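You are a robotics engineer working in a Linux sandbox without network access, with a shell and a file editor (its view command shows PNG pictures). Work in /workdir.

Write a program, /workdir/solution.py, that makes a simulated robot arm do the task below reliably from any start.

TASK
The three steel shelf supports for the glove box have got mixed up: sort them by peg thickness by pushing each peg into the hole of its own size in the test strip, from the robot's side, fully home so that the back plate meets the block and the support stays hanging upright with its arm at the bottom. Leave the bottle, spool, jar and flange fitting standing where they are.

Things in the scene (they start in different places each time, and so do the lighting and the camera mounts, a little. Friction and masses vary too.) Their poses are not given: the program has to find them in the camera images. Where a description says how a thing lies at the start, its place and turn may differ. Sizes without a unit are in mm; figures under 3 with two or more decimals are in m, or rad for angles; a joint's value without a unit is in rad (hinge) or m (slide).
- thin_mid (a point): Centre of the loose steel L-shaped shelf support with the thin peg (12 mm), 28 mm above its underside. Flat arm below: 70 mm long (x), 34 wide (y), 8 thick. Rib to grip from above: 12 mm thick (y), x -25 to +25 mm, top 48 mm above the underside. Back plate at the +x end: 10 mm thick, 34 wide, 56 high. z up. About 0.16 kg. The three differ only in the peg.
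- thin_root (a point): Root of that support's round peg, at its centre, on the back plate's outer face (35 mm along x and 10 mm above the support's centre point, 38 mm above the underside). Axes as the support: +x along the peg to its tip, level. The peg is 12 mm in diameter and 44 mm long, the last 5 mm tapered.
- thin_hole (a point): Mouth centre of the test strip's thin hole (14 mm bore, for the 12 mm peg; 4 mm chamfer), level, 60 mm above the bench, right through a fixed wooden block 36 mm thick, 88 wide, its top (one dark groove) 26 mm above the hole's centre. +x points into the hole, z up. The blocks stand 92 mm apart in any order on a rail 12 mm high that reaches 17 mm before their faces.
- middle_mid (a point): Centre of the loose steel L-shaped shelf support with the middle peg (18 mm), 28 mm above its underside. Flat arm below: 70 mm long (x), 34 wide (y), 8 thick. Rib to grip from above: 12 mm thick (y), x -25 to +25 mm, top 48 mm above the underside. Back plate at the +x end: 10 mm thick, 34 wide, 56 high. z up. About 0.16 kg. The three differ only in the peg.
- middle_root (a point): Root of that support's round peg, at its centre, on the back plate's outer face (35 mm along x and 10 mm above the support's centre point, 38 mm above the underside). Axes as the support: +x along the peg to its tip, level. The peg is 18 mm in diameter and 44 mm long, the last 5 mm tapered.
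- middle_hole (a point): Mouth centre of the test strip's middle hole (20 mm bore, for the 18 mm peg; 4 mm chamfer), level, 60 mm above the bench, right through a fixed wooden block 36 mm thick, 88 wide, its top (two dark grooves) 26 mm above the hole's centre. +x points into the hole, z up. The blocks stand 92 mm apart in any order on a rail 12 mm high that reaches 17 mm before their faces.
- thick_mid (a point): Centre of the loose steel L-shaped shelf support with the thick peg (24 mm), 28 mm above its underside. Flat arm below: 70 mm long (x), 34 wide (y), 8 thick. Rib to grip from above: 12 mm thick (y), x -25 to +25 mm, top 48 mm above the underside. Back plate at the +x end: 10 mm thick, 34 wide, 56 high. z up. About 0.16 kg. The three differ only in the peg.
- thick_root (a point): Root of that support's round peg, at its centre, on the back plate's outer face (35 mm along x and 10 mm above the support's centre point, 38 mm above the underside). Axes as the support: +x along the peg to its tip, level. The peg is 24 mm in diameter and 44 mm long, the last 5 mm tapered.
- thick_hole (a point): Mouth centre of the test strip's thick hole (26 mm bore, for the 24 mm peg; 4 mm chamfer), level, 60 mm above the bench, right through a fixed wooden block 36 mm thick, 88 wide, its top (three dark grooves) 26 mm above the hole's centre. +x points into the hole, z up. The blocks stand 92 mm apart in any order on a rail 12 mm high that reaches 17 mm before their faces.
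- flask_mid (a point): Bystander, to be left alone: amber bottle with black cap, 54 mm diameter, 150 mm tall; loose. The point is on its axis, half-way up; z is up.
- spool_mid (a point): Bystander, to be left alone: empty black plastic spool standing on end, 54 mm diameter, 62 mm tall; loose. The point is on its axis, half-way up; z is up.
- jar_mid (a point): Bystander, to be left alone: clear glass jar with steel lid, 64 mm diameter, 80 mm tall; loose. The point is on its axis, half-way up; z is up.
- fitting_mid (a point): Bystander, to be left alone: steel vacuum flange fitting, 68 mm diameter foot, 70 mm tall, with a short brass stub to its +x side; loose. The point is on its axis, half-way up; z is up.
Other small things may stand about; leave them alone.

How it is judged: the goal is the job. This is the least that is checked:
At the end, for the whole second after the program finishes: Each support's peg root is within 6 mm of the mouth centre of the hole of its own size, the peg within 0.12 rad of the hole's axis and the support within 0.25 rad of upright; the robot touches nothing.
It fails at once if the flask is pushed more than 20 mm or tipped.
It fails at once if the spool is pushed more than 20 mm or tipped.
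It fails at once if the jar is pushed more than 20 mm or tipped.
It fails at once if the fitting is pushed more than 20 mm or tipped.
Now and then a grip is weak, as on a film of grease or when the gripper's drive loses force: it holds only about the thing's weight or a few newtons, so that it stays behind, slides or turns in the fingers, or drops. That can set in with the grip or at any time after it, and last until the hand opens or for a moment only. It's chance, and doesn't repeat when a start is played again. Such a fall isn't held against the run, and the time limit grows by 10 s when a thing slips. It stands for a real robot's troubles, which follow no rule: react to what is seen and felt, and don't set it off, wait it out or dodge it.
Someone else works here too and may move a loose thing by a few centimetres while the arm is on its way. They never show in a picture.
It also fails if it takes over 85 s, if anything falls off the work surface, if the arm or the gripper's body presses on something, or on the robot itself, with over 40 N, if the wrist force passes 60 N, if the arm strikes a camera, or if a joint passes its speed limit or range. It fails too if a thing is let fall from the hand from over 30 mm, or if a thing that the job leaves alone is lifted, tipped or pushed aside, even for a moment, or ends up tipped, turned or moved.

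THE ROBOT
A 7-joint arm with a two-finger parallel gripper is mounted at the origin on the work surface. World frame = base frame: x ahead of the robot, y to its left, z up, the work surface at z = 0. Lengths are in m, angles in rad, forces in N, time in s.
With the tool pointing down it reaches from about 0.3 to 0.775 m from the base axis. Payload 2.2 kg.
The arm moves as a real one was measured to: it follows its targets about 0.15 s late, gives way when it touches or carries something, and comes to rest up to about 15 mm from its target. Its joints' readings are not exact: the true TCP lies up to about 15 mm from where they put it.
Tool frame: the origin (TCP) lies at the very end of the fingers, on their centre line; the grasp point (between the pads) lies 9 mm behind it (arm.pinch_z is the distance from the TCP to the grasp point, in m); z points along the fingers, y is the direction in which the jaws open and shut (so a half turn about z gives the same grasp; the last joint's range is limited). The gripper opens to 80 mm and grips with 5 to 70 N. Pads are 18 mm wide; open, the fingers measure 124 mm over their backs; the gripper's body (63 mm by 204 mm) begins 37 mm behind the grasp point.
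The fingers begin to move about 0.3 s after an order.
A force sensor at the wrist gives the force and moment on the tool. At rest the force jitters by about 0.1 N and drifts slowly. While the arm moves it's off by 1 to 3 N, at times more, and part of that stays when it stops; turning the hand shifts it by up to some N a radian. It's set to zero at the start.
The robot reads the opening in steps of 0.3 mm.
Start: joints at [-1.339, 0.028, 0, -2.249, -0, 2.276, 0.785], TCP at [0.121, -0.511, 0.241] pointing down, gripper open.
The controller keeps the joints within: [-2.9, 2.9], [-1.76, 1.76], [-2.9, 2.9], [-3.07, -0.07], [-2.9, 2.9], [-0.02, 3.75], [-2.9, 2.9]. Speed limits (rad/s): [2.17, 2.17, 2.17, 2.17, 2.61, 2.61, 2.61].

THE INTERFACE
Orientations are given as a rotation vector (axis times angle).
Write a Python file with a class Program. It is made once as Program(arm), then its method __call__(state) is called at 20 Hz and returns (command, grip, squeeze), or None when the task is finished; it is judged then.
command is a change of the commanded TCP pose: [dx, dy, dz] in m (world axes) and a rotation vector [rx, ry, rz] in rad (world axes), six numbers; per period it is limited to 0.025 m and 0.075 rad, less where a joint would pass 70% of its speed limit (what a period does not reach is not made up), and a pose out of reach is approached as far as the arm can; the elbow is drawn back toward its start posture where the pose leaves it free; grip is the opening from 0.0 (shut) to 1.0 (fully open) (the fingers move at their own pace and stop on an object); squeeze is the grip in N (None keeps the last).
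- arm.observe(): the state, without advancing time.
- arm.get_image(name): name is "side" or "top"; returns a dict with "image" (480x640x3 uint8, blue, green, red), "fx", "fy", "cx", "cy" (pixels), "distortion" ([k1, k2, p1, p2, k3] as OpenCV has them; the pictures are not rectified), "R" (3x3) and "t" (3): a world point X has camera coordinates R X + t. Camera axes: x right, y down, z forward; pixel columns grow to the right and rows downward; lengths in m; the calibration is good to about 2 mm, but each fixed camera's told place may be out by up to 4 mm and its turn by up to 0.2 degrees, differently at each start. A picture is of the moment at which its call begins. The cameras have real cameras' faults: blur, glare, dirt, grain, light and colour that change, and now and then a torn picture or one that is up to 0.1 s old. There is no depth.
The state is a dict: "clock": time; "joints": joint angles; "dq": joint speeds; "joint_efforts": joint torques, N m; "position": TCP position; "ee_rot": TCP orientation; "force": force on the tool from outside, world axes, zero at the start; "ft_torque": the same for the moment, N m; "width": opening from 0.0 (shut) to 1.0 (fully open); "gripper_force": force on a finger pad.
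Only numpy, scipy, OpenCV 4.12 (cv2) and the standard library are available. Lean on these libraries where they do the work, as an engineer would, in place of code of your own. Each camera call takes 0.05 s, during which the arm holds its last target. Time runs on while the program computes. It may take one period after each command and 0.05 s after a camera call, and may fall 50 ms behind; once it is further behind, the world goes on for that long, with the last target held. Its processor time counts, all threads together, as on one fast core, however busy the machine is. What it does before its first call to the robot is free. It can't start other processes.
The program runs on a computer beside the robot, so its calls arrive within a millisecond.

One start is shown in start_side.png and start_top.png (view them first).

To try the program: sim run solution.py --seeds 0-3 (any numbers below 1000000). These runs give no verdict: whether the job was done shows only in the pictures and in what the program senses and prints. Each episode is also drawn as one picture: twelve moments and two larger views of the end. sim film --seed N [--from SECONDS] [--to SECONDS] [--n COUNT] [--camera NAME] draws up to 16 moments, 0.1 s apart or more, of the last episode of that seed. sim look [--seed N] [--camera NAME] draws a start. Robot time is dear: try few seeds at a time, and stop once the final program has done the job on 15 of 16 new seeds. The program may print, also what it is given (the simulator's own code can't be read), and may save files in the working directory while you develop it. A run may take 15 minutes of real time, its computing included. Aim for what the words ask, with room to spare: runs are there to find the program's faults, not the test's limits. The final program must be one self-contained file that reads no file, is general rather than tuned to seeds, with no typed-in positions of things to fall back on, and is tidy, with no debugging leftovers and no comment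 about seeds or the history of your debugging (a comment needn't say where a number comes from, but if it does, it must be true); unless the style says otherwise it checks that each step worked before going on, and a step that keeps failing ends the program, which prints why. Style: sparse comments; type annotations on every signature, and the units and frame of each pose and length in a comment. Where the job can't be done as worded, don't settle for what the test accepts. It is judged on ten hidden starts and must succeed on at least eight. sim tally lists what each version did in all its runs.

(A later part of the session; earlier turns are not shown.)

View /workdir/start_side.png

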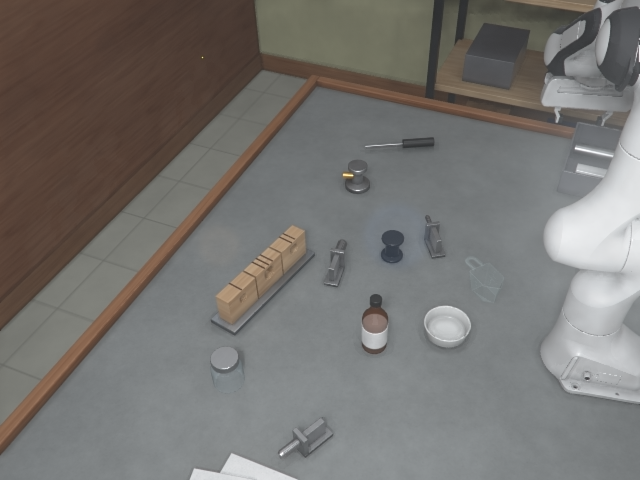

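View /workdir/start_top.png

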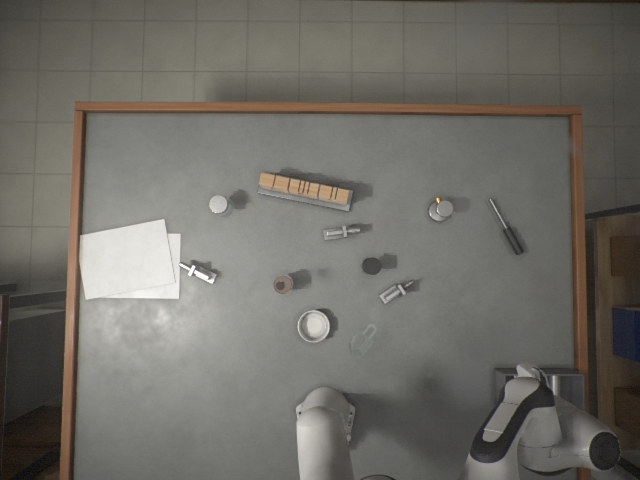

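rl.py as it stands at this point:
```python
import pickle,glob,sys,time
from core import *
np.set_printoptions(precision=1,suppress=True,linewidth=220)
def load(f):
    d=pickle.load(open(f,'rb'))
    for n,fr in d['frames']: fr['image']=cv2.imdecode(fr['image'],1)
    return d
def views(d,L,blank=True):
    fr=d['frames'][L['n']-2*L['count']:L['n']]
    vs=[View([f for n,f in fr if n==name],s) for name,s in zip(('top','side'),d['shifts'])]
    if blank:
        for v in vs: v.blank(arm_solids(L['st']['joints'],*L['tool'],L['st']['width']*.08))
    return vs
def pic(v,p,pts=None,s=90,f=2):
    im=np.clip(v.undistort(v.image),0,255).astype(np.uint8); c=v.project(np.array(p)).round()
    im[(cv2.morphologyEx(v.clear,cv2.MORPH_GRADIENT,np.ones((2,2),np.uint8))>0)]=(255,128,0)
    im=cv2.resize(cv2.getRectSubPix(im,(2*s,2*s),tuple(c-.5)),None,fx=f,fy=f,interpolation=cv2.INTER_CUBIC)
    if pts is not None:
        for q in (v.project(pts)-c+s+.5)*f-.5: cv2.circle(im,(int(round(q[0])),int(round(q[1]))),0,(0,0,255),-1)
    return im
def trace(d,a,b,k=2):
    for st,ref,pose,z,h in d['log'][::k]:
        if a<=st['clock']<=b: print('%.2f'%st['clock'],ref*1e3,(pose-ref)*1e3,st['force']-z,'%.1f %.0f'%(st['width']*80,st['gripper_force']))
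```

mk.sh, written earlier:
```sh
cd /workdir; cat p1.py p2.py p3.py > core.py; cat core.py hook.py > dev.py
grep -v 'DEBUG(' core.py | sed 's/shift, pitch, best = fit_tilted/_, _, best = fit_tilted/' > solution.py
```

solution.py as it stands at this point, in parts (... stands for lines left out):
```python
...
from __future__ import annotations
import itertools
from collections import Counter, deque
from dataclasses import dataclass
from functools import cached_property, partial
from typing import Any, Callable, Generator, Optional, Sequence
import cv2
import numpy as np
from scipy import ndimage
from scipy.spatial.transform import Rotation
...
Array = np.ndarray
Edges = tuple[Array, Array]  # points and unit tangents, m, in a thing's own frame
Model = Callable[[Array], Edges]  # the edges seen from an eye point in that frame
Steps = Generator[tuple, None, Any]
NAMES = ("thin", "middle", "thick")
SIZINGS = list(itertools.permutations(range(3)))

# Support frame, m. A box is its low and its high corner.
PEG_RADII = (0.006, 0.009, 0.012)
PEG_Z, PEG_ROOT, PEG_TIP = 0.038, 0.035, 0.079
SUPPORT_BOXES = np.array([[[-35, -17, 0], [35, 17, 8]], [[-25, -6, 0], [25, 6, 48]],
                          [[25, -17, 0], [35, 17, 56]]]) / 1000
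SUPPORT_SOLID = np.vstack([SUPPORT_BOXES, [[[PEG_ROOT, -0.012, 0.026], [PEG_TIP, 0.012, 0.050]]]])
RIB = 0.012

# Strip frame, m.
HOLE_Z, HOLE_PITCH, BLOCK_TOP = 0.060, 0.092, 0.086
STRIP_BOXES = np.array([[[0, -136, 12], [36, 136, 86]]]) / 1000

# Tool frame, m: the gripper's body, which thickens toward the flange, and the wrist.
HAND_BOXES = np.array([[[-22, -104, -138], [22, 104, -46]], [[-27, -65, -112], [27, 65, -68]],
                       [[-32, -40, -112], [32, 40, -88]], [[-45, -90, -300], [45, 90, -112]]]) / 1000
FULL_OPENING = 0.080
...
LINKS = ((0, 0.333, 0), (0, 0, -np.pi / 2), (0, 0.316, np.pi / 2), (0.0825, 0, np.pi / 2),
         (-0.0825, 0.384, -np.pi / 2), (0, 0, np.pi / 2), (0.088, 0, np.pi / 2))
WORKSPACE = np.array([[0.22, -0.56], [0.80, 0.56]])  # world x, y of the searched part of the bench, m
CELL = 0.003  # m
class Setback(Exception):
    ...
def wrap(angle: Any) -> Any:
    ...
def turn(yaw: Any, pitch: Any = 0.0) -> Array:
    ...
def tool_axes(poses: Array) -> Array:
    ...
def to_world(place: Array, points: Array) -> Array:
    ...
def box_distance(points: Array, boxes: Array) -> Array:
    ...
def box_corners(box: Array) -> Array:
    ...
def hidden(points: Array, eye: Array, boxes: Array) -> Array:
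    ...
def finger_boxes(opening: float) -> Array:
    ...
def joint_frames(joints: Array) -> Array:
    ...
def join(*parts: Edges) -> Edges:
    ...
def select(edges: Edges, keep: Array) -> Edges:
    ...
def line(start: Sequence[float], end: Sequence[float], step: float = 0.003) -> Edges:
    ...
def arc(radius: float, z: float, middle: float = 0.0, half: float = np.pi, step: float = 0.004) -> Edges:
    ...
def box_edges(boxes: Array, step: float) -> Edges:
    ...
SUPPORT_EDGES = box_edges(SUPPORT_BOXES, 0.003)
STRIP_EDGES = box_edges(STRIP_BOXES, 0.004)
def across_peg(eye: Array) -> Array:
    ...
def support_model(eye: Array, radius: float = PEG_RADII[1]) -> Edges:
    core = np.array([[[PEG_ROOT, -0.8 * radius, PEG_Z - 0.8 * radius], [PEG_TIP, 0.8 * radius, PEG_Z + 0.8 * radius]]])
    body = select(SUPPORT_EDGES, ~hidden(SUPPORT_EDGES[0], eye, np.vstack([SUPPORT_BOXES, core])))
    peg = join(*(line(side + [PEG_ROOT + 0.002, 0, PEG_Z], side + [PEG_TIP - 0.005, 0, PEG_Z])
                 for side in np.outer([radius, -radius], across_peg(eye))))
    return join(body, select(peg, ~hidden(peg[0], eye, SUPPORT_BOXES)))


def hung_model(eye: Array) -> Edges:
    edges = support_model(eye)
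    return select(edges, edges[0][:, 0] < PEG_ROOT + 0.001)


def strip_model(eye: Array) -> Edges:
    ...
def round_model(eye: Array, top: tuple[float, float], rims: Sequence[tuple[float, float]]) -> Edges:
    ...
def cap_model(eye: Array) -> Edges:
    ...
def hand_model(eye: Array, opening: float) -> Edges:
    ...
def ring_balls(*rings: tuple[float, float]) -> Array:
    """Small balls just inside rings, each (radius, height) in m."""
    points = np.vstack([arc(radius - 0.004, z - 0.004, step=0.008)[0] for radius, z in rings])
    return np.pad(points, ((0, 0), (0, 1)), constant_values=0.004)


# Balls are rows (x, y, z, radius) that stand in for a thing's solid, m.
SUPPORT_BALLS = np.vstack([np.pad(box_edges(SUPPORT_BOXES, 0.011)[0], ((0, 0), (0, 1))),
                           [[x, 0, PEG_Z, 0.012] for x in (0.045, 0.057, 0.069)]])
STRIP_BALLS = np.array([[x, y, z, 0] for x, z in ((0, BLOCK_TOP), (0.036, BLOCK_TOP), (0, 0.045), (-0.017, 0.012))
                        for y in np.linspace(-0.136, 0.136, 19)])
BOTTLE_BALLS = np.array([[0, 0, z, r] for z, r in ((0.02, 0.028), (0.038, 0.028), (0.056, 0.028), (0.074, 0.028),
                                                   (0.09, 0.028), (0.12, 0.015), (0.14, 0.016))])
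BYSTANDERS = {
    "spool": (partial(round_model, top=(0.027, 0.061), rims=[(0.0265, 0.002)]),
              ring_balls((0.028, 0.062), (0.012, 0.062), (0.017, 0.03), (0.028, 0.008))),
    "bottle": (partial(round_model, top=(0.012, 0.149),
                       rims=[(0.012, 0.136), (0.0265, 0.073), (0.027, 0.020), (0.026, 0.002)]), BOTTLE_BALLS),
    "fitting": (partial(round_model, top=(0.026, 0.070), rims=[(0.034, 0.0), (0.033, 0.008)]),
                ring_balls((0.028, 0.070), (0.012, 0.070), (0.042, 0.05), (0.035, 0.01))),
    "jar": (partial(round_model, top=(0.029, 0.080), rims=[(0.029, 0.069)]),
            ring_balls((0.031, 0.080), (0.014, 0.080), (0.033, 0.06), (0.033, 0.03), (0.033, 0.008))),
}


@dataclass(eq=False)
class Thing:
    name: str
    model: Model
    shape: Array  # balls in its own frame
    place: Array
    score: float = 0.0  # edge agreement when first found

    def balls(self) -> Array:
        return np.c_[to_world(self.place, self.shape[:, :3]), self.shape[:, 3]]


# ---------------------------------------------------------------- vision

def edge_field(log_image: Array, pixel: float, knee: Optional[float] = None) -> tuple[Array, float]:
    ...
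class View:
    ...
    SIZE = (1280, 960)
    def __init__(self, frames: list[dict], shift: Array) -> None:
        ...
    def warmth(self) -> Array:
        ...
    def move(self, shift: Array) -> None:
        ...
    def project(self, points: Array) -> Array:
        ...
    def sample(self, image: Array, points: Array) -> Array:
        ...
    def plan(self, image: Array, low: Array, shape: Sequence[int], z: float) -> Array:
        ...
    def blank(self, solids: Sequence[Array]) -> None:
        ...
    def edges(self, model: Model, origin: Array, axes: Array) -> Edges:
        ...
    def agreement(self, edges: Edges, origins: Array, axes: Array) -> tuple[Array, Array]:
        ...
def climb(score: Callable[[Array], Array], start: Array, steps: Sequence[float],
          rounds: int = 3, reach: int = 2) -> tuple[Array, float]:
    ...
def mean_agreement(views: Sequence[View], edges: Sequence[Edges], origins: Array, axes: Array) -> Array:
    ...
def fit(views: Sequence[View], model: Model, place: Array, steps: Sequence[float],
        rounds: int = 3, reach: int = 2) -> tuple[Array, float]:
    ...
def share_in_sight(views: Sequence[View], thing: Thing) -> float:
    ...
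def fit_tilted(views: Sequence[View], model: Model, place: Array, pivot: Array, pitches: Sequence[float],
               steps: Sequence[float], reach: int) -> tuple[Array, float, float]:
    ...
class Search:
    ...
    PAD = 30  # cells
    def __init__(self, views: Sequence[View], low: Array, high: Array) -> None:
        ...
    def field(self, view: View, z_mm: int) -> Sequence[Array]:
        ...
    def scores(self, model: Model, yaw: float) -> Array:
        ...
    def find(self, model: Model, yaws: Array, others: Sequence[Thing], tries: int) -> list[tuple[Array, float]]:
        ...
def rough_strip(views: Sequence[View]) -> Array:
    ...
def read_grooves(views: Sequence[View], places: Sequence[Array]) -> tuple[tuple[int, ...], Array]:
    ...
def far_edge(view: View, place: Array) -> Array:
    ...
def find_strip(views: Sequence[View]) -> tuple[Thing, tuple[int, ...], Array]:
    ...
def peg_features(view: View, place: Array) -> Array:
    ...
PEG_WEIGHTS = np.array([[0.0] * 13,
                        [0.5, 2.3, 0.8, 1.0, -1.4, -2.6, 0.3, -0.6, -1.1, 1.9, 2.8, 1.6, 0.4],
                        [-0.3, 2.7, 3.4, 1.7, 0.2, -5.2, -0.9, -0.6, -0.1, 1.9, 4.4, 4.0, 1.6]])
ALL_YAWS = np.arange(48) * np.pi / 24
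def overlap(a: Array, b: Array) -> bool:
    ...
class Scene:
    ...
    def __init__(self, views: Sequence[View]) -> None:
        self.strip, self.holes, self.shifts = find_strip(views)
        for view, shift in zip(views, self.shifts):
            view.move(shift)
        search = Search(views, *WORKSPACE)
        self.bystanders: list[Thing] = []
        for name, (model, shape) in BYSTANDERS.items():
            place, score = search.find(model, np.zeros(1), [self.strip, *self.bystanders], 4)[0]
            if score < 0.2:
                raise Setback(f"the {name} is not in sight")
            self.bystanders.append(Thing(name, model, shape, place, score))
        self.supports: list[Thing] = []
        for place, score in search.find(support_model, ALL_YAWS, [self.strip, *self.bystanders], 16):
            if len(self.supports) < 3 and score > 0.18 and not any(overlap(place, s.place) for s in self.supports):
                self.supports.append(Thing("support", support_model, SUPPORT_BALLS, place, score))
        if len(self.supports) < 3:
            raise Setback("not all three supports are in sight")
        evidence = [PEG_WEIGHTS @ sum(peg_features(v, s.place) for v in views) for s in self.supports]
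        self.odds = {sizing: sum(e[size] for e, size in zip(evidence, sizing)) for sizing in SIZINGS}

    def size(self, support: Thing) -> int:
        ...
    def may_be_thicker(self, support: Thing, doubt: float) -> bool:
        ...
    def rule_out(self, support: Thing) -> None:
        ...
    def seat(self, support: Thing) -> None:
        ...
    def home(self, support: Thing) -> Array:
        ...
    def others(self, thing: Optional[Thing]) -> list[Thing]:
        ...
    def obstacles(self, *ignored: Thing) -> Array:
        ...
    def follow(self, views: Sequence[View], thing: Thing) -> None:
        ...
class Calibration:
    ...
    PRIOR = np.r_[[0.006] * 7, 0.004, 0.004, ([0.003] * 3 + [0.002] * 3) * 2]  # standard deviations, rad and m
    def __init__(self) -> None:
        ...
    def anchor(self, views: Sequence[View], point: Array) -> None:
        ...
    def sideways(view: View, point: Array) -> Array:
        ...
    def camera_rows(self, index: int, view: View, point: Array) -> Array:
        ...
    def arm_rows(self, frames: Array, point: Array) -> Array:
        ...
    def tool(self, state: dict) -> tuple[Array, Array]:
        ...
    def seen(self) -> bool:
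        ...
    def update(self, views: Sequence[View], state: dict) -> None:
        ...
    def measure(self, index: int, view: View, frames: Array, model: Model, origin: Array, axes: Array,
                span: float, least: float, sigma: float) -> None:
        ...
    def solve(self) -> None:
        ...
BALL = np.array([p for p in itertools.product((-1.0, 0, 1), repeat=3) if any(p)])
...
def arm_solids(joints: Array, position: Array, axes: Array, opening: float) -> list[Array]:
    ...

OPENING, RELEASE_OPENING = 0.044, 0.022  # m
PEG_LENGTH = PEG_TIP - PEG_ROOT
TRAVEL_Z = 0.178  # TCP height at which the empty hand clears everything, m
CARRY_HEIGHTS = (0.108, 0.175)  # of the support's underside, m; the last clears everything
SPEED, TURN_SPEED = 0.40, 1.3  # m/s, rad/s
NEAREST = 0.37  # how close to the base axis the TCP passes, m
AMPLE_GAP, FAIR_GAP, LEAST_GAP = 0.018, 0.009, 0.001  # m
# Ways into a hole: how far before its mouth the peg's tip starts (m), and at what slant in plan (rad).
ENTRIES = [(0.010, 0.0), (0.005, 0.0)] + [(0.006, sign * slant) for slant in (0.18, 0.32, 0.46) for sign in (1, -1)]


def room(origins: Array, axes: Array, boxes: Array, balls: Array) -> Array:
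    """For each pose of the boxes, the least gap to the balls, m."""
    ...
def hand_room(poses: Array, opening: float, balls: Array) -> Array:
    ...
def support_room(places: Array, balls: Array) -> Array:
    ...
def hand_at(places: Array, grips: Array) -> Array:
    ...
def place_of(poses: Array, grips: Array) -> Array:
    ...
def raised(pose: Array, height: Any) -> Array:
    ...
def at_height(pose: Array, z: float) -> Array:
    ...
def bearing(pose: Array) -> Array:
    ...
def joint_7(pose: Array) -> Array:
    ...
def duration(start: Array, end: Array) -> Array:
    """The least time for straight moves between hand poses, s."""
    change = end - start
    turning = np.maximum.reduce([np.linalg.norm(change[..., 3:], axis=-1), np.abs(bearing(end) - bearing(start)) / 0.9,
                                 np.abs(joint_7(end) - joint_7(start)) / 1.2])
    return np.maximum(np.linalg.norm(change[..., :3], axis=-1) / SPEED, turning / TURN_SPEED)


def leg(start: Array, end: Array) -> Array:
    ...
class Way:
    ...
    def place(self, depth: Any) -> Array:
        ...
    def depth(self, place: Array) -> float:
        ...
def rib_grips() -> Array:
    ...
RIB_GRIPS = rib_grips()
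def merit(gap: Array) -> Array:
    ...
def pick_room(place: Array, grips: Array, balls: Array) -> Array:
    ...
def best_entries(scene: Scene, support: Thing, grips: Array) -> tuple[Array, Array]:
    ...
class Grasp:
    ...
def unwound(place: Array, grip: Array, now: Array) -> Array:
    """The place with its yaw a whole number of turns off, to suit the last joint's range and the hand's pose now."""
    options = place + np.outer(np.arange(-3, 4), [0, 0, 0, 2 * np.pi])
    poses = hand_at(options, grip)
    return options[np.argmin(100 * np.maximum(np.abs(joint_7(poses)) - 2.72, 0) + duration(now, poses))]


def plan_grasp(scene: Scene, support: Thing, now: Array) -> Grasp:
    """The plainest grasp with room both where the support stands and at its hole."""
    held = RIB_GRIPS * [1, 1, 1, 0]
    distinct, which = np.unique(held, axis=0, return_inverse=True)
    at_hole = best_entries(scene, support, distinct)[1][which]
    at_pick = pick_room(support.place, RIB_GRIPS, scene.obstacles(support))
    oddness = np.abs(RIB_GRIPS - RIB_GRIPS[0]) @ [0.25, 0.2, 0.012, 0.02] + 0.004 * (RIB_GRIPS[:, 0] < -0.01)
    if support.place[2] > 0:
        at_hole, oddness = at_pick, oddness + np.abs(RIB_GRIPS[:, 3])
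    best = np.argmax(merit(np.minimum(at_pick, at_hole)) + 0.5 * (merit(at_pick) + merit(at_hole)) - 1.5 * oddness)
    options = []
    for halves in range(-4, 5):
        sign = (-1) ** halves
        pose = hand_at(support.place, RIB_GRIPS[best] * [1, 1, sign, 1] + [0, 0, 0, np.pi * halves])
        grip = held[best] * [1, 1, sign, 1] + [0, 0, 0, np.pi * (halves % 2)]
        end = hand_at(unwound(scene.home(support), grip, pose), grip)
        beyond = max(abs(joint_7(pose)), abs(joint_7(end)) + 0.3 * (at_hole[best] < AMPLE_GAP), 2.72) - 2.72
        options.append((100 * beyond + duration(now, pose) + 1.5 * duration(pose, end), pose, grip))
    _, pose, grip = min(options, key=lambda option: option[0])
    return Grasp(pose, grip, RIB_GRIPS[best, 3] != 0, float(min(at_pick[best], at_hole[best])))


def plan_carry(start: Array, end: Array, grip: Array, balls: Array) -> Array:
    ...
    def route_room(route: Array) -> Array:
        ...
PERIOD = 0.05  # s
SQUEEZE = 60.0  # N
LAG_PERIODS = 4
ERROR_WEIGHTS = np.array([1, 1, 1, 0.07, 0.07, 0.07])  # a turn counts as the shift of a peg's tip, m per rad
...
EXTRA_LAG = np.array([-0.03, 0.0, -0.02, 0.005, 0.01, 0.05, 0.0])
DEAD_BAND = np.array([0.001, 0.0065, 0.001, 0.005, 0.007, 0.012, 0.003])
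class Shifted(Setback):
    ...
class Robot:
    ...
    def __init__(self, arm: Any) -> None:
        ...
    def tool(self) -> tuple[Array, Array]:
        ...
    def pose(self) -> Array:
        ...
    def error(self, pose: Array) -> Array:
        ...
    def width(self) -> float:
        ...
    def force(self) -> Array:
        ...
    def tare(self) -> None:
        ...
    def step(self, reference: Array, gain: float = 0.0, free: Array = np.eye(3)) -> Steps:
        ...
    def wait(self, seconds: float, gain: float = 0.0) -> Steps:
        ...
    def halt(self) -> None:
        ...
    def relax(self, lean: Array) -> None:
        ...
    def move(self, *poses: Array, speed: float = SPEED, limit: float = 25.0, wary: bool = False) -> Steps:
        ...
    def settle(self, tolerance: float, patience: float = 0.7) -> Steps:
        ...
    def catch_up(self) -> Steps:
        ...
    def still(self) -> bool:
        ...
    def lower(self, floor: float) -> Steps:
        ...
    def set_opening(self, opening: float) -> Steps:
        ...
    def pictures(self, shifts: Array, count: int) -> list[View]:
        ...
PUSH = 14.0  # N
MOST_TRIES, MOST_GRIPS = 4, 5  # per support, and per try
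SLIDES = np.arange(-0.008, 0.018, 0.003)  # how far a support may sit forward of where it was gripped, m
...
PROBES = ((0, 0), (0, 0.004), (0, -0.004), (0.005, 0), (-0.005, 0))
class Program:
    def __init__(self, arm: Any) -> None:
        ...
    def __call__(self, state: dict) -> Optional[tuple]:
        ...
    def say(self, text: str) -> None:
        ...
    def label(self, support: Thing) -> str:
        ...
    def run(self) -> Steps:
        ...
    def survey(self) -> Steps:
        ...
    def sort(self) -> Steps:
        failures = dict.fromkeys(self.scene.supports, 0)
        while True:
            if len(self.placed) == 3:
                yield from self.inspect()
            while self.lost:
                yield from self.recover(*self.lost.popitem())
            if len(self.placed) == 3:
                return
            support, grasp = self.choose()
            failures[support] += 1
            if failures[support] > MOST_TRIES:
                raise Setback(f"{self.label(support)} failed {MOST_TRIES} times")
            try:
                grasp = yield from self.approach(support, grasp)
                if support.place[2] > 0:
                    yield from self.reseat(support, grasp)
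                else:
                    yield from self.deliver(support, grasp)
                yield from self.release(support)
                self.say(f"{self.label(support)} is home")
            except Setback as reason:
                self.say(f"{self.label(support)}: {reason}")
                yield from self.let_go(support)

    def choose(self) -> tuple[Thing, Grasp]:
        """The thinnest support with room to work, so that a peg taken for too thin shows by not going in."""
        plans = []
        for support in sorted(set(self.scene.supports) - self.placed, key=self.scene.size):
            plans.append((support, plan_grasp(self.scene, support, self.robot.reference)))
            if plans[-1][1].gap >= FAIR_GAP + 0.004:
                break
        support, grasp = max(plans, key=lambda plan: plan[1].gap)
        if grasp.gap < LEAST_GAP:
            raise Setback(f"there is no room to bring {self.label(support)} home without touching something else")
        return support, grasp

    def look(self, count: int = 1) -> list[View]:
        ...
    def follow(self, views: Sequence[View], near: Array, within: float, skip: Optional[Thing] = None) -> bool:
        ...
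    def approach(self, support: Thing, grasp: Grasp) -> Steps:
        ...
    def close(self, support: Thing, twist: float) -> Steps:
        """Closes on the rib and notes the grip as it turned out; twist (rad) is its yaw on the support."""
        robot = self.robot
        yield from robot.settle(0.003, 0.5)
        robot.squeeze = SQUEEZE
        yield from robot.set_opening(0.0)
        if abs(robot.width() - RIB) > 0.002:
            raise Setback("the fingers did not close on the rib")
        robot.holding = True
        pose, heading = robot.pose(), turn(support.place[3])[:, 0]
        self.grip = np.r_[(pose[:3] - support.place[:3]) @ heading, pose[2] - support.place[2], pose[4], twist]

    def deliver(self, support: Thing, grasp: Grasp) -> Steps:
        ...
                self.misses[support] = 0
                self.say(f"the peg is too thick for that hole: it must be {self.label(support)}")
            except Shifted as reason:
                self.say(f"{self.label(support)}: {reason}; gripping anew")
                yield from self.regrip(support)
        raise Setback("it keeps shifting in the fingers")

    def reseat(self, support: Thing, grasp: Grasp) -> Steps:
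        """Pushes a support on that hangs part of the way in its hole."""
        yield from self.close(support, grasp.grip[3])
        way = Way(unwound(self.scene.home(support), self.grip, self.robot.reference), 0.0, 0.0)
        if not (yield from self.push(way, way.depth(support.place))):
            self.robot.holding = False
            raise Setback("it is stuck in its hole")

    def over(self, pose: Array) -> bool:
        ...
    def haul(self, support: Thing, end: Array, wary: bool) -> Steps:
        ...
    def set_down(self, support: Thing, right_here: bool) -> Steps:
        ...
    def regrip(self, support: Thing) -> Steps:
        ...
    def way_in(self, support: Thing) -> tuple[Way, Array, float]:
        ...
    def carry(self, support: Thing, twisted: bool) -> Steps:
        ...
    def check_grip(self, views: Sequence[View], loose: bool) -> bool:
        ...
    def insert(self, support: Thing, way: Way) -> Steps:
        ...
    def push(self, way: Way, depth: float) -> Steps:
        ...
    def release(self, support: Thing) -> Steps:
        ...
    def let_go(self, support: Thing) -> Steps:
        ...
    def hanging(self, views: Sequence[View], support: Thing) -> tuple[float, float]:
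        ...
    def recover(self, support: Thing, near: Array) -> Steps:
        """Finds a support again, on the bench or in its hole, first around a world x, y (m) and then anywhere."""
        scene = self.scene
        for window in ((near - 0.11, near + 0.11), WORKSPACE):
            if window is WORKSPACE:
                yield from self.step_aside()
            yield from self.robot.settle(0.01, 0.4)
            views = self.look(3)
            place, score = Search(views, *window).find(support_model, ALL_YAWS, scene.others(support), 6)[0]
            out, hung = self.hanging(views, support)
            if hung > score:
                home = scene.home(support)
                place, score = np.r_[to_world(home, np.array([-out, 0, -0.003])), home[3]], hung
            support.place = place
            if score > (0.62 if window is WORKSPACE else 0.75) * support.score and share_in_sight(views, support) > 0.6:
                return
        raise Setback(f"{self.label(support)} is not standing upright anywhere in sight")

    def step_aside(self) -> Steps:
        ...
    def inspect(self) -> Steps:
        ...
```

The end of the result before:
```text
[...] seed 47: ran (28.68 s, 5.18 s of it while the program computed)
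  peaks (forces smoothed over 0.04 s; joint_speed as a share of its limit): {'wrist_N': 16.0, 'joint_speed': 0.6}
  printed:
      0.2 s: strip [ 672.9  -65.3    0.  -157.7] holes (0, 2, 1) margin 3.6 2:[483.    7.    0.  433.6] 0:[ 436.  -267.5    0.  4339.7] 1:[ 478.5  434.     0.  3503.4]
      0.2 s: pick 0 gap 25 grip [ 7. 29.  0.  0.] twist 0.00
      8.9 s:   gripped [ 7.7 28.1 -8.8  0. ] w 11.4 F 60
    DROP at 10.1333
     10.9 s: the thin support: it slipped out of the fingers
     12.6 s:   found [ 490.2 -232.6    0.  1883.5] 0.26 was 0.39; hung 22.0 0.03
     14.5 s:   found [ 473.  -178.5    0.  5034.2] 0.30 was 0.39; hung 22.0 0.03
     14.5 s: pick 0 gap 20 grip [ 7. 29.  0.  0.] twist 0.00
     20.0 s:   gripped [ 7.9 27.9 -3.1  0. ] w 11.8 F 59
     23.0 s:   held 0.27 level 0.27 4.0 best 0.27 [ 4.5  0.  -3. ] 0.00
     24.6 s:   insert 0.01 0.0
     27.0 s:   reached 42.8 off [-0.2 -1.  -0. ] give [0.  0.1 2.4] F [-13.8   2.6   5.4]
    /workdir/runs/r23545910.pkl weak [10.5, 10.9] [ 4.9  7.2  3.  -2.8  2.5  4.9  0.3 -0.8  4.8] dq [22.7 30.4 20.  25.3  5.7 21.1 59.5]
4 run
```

```bash
cd /workdir && cat > s4.py <<'E'
from rl import *
cols=[]
for f,p in (('r23536693',(.48,.3)),('r23525082',(.44,.24)),('r23528690',(.52,.21)),('r23545910',(.47,-.18))):
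    d=load('runs/%s.pkl'%f); L=[l for l in d['looks'] if l['tag']=='recover'][-1]
    cols.append(np.vstack([pic(v,[*p,.02],None,115,2) for v in views(d,L)]))
cv2.imwrite('pics/a.png',np.hstack(cols))
E
python3 s4.py
```

View /workdir/pics/a.png

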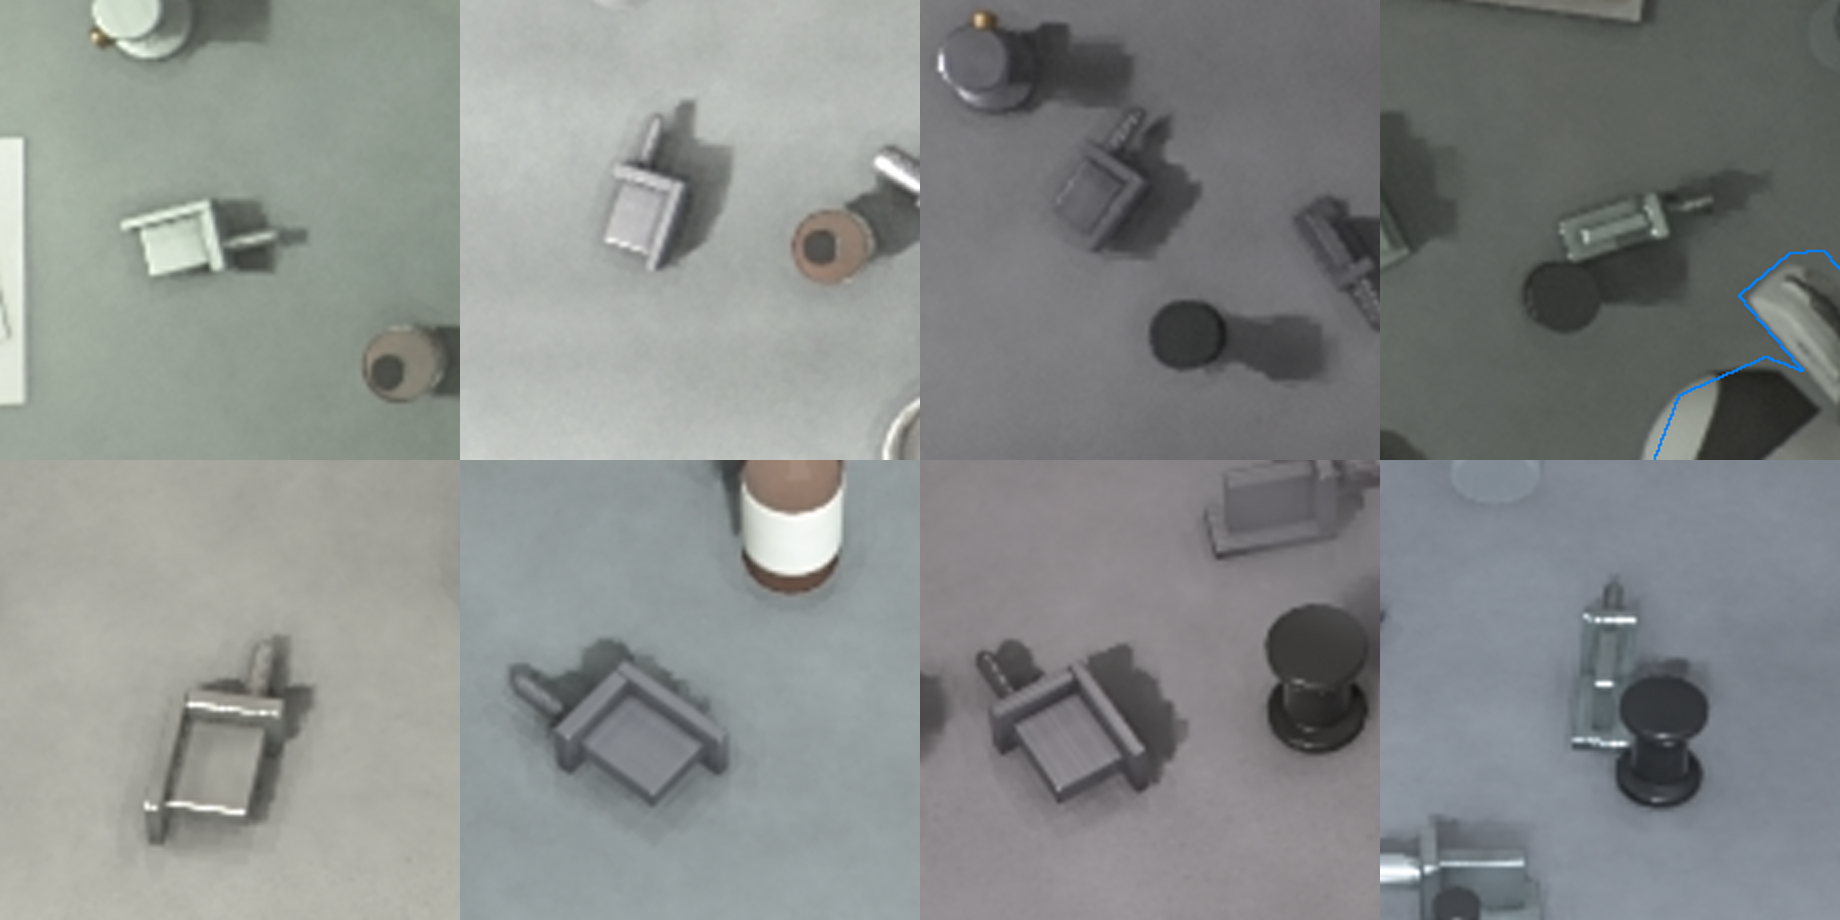

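```bash
cd /workdir && cp solution.py old/solution_before_standup.py && python3 - <<'E'
def sub(f,*pairs):
    s=open(f).read()
    for a,b in pairs:
        assert s.count(a)==1,(a,s.count(a)); s=s.replace(a,b)
    open(f,'w').write(s)
sub('p1.py',
("RIB = 0.012\n","RIB, PLATE = 0.012, 0.010\n"),
('''def hung_model(''','''def lying(side: int) -> tuple[Array, Array]:
    """A support's axes and origin (m) in the frame of its place, when it stands (side 0) or lies with side * y up."""
    return Rotation.from_rotvec([side * np.pi / 2, 0, 0]).as_matrix(), np.array([0, 0.024 * side, 0.017 * abs(side)])


def lying_model(eye: Array, side: int) -> Edges:
    axes, origin = lying(side)
    points, tangents = support_model((eye - origin) @ axes)
    return points @ axes.T + origin, tangents @ axes.T


def hung_model('''),
('''    score: float = 0.0  # edge agreement when first found
''','''    score: float = 0.0  # edge agreement when first found
    side: int = 0  # as for lying

    def lay(self, side: int) -> None:
        """Notes that a support stands, or on which side it lies."""
        axes, origin = lying(side)
        self.side, self.model = side, partial(lying_model, side=side)
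        self.shape = np.c_[SUPPORT_BALLS[:, :3] @ axes.T + origin, SUPPORT_BALLS[:, 3]]
'''),
('''        evidence = [PEG''','''        self.starts = [s.place for s in self.supports]
        evidence = [PEG'''))
sub('p2.py',
("np.linalg.norm(change[..., 3:], axis=-1), np.abs(bearing(end) - bearing(start)) / 0.9,\n                                 np.abs(joint_7(end) - joint_7(start)) / 1.2])",
 "np.hypot(change[..., 3], 1.8 * change[..., 4]),\n                                 np.abs(bearing(end) - bearing(start)) / 0.9,\n                                 np.abs(joint_7(end) - joint_7(start)) / 1.2])"),
('''def plan_grasp(scene: Scene, support: Thing, now: Array) -> Grasp:
    """The plainest grasp with room both where the support stands and at its hole."""
''','''def plate_corner(side: int, lean: float) -> Array:
    """The TCP (support frame, m) on the plate's top corner, the fingers leaning (rad) from side * y toward z."""
    return np.array([0.030, side * (0.017 - CORNER_DEPTH * np.cos(lean)), 0.056 - CORNER_DEPTH * np.sin(lean)])


def best_leaning(poses: Array, gaps: Array, now: Array, balls: Array) -> tuple[int, float]:
    """Of strongly pitched hand poses, the index of one with room that the arm takes easily, and its clearance in m."""
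    gaps = np.minimum.reduce([gaps, *(hand_room(raised(poses, z), OPENING, balls) for z in (0, 0.03, 0.06, 0.09))])
    inward = -np.sin(poses[:, 4]) * np.cos(poses[:, 3] - bearing(poses))
    wrist = np.hypot(poses[:, 0], poses[:, 1]) - 0.2 * inward
    strain = (np.maximum(np.abs(joint_7(poses)) - 2.3, 0) + np.maximum(np.abs(wrist - 0.51) - 0.15, 0)
              + 0.01 * np.maximum(inward, 0) + 0.02 * np.abs(np.abs(poses[:, 4]) - 0.72))
    best = int(np.argmax(merit(gaps) - strain - 0.003 * duration(now, poses)))
    return best, float(gaps[best])


def plan_corner_grasp(scene: Scene, support: Thing, now: Array) -> Grasp:
    """A grasp across the plate of a fallen support."""
    axes, origin = lying(support.side)
    poses = np.array([np.r_[to_world(support.place, axes @ plate_corner(support.side, lean) + origin),
                            support.place[3] + (halves - support.side / 2) * np.pi, (-1) ** halves * lean]
                      for lean in (0.3, 0.44, 0.58, 0.72, 0.86) for halves in range(-4, 5)])
    best, gap = best_leaning(poses, np.ones(len(poses)), now, scene.obstacles(support))
    return Grasp(poses[best], np.r_[0, 0, 0, poses[best, 3] - support.place[3]], False, gap)


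def plan_standing(scene: Scene, support: Thing, pick: Array) -> tuple[Array, float]:
    """The hand pose that stands a fallen support up where one has stood or lain, and its clearance in m."""
    turns = np.arange(-8, 9) * np.pi / 8
    places = np.array([np.r_[spot[:3], support.place[3] + t] for spot in (support.place, *scene.starts) for t in turns])
    corner, pitch = plate_corner(support.side, abs(pick[4])), pick[4] - np.sign(pick[4]) * RIGHTING
    poses = np.array([np.r_[to_world(p, corner), pick[3] + p[3] - support.place[3], pitch] for p in places])
    balls = scene.obstacles(support)
    best, gap = best_leaning(poses, support_room(places, balls) - 0.012, pick, balls)
    return poses[best], gap


def plan_grasp(scene: Scene, support: Thing, now: Array) -> Grasp:
    """The plainest grasp with room both where the support stands and at its hole."""
    if support.side:
        return plan_corner_grasp(scene, support, now)
'''),
('''AMPLE_GAP, FAIR''','''CORNER_DEPTH = 0.0105  # how far the fingers reach over the corner of a fallen support's plate, m
RIGHTING = 1.42  # how far the hand turns a fallen support; the bench does the rest, rad
AMPLE_GAP, FAIR'''))
sub('p3.py',
('''                if support.place[2] > 0:
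''','''                if support.side:
                    yield from self.stand_up(support, grasp)
                    continue
                if support.place[2] > 0:
'''),
("key=self.scene.size):","key=lambda s: (not s.side, self.scene.size(s))):"),
('''        """Closes on the rib and notes the grip as it turned out; twist (rad) is its yaw on the support."""
        robot = self.robot
        yield from robot.settle(0.003, 0.5)
''','''        """Closes on the support and notes the grip as it turned out; twist (rad) is its yaw on the support."""
        robot = self.robot
        yield from robot.settle(0.003, 0.5)
'''),
('''        if abs(robot.width() - RIB) > 0.002:
            raise Setback("the fingers did not close on the rib")
''','''        if abs(robot.width() - (PLATE if support.side else RIB)) > 0.002:
            raise Setback("the fingers did not close on it as planned")
'''),
('''    def reseat(self''','''    def stand_up(self, support: Thing, grasp: Grasp) -> Steps:
        """Lifts a fallen support by its plate, turns it upright and sets it down."""
        robot = self.robot
        end, gap = plan_standing(self.scene, support, grasp.pose)
        DEBUG(self, f"  stand {grasp.pose*1e3} -> {end*1e3} gap {gap*1e3:.0f}")
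        if gap < LEAST_GAP:
            raise Setback("there is no room to stand it up")
        yield from robot.settle(0.0012, 1.0)
        yield from self.close(support, grasp.grip[3])
        self.pick = grasp.pose
        clear = CARRY_HEIGHTS[-1] + end[2]
        yield from robot.move(at_height(grasp.pose, clear), speed=0.2)
        yield from robot.move(at_height(end, clear), speed=0.25)
        yield from robot.settle(0.005)
        yield from robot.move(raised(end, 0.02), speed=0.16)
        robot.holding = False
        yield from robot.lower(end[2] - 0.003)
        yield from robot.set_opening(OPENING)
        yield from self.let_go(support)

    def reseat(self'''),
('''            place, score = Search(views, *window).find(support_model, ALL_YAWS, scene.others(support), 6)[0]
''','''            search = Search(views, *window)
            found = {side: search.find(partial(lying_model, side=side), ALL_YAWS, scene.others(support), 5)[0]
                     for side in (0, 1, -1)}
            side = max(found, key=lambda s: found[s][1])
            place, score = found[side]
            DEBUG(self, f"  sides {[(s, round(f[1], 2)) for s, f in found.items()]}")
'''),
('''                place, score = np.r_[to_world(home, np.array([-out, 0, -0.003])), home[3]], hung
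            support.place = place
''','''                place, score, side = np.r_[to_world(home, np.array([-out, 0, -0.003])), home[3]], hung, 0
            support.place = place
            support.lay(side)
'''),
("is not standing upright anywhere in sight","is neither standing nor lying on its side anywhere in sight"),
)
E
sh mk.sh; cat dev.py drop.py > devdrop.py; cat > s5.py <<'E'
from rl import *
cols=[]
for f in ('r23536693','r23525082','r23528690','r23545910'):
    d=load('runs/%s.pkl'%f)
    sc=Scene([View([x for n,x in d['frames'][:6] if n==name],np.zeros(3)) for name in('top','side')])
    for L in [l for l in d['looks'] if l['tag']=='recover']:
        sup=sc.supports[L['sup']]; vs=views(d,L); t=time.process_time()
        se=Search(vs,*WORKSPACE); found={s:se.find(partial(lying_model,side=s),ALL_YAWS,sc.others(sup),5)[0] for s in (0,1,-1)}
        print(f,'%.2f'%sup.score,{s:(p*1e3,round(v,2)) for s,(p,v) in found.items()},time.process_time()-t)
    s=max(found,key=lambda s:found[s][1]); sup.place=found[s][0]; sup.lay(s)
    g=plan_grasp(sc,sup,L['pose']); print(g.pose*1e3,g.gap, s and plan_standing(sc,sup,g.pose))
    fb=np.vstack([box_edges(b[None],.002)[0] for b in finger_boxes(.01)])@tool_axes(g.pose).T+g.pose[:3]
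    cols.append(np.vstack([pic(v,sup.place[:3],np.vstack([fb,to_world(sup.place,v.edges(sup.model,sup.place[:3],turn(sup.place[3]))[0])]),75,3) for v in vs]))
cv2.imwrite('pics/a.png',np.hstack(cols))
E
python3 s5.py
```

View /workdir/pics/a.png

```text
r23536693 0.34 {0: (array([271.,  66.,   0.,  20.]), 0.14), 1: (array([ 471.5,  346.5,    0. , 4934.2]), 0.42), -1: (array([ 462. ,  344.5,    0. , 4974.2]), 0.35)} 1.8343246090000003
r23536693 0.34 {0: (array([ 463.5,  304. ,    0. , 1509.9]), 0.16), 1: (array([ 473. ,  342.5,    0. , 4904.2]), 0.41), -1: (array([ 472.5,  346. ,    0. , 1802.6]), 0.29)} 1.7365118289999995
[ 450.4  307.5   24.  3333.4  300. ] 0.024858948707580566 (array([ 0.5,  0.3,  0.1,  2.5, -1.1]), 0.022459550485014915)
r23525082 0.39 {0: (array([ 441. ,  285. ,    0. , 6021.4]), 0.16), 1: (array([ 452.5,  287.5,    0. , 5961.4]), 0.27), -1: (array([ 449.5,  277. ,    0. , 5961.4]), 0.46)} 1.7788539340000007
r23525082 0.39 {0: (array([ 449. ,  275. ,    0. , 5951.4]), 0.19), 1: (array([ 451. ,  282. ,    0. , 6021.4]), 0.31), -1: (array([ 449.5,  277.5,    0. , 6011.4]), 0.47)} 1.7975176210000008
[ 485.4  294.7   25.2 1299.   580. ] 0.013010990530252457 (array([ 0.4,  0.3,  0.1,  2.5, -0.8]), 0.038000000000000006)
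r23528690 0.37 {0: (array([ 528.5,  205. ,    0. , 5760.5]), 0.16), 1: (array([ 545.,  253.,    0., 2498.]), 0.31), -1: (array([ 545. ,  253.5,    0. , 5638.7]), 0.44)} 1.785660576999998
r23528690 0.37 {0: (array([ 528. ,  213. ,    0. , 5629.6]), 0.18), 1: (array([ 545.,  253.,    0., 2508.]), 0.29), -1: (array([ 545. ,  253.5,    0. , 5648.7]), 0.44)} 1.7700570169999992
[586.3 259.   24.  936.3 300. ] 0.027574372202157974 (array([ 0.5,  0.3,  0.1, -0.6, -1.1]), 0.02600578853487968)
r23545910 0.39 {0: (array([ 474. , -177.5,    0. , 5014.2]), 0.25), 1: (array([ 538. ,    4.5,    0. , 1953.5]), 0.25), -1: (array([ 547. ,    9.5,    0. , 3493.4]), 0.22)} 1.9544944290000004
r23545910 0.39 {0: (array([ 473. , -178.5,    0. , 5034.2]), 0.3), 1: (array([ 547. ,   10.5,    0. , 3544.3]), 0.22), -1: (array([ 545.5,    8. ,    0. , 1953.5]), 0.2)} 1.8828781560000003
[  475.2  -185.1    29.  -1249.      0. ] 0.020121135473251343 0
```

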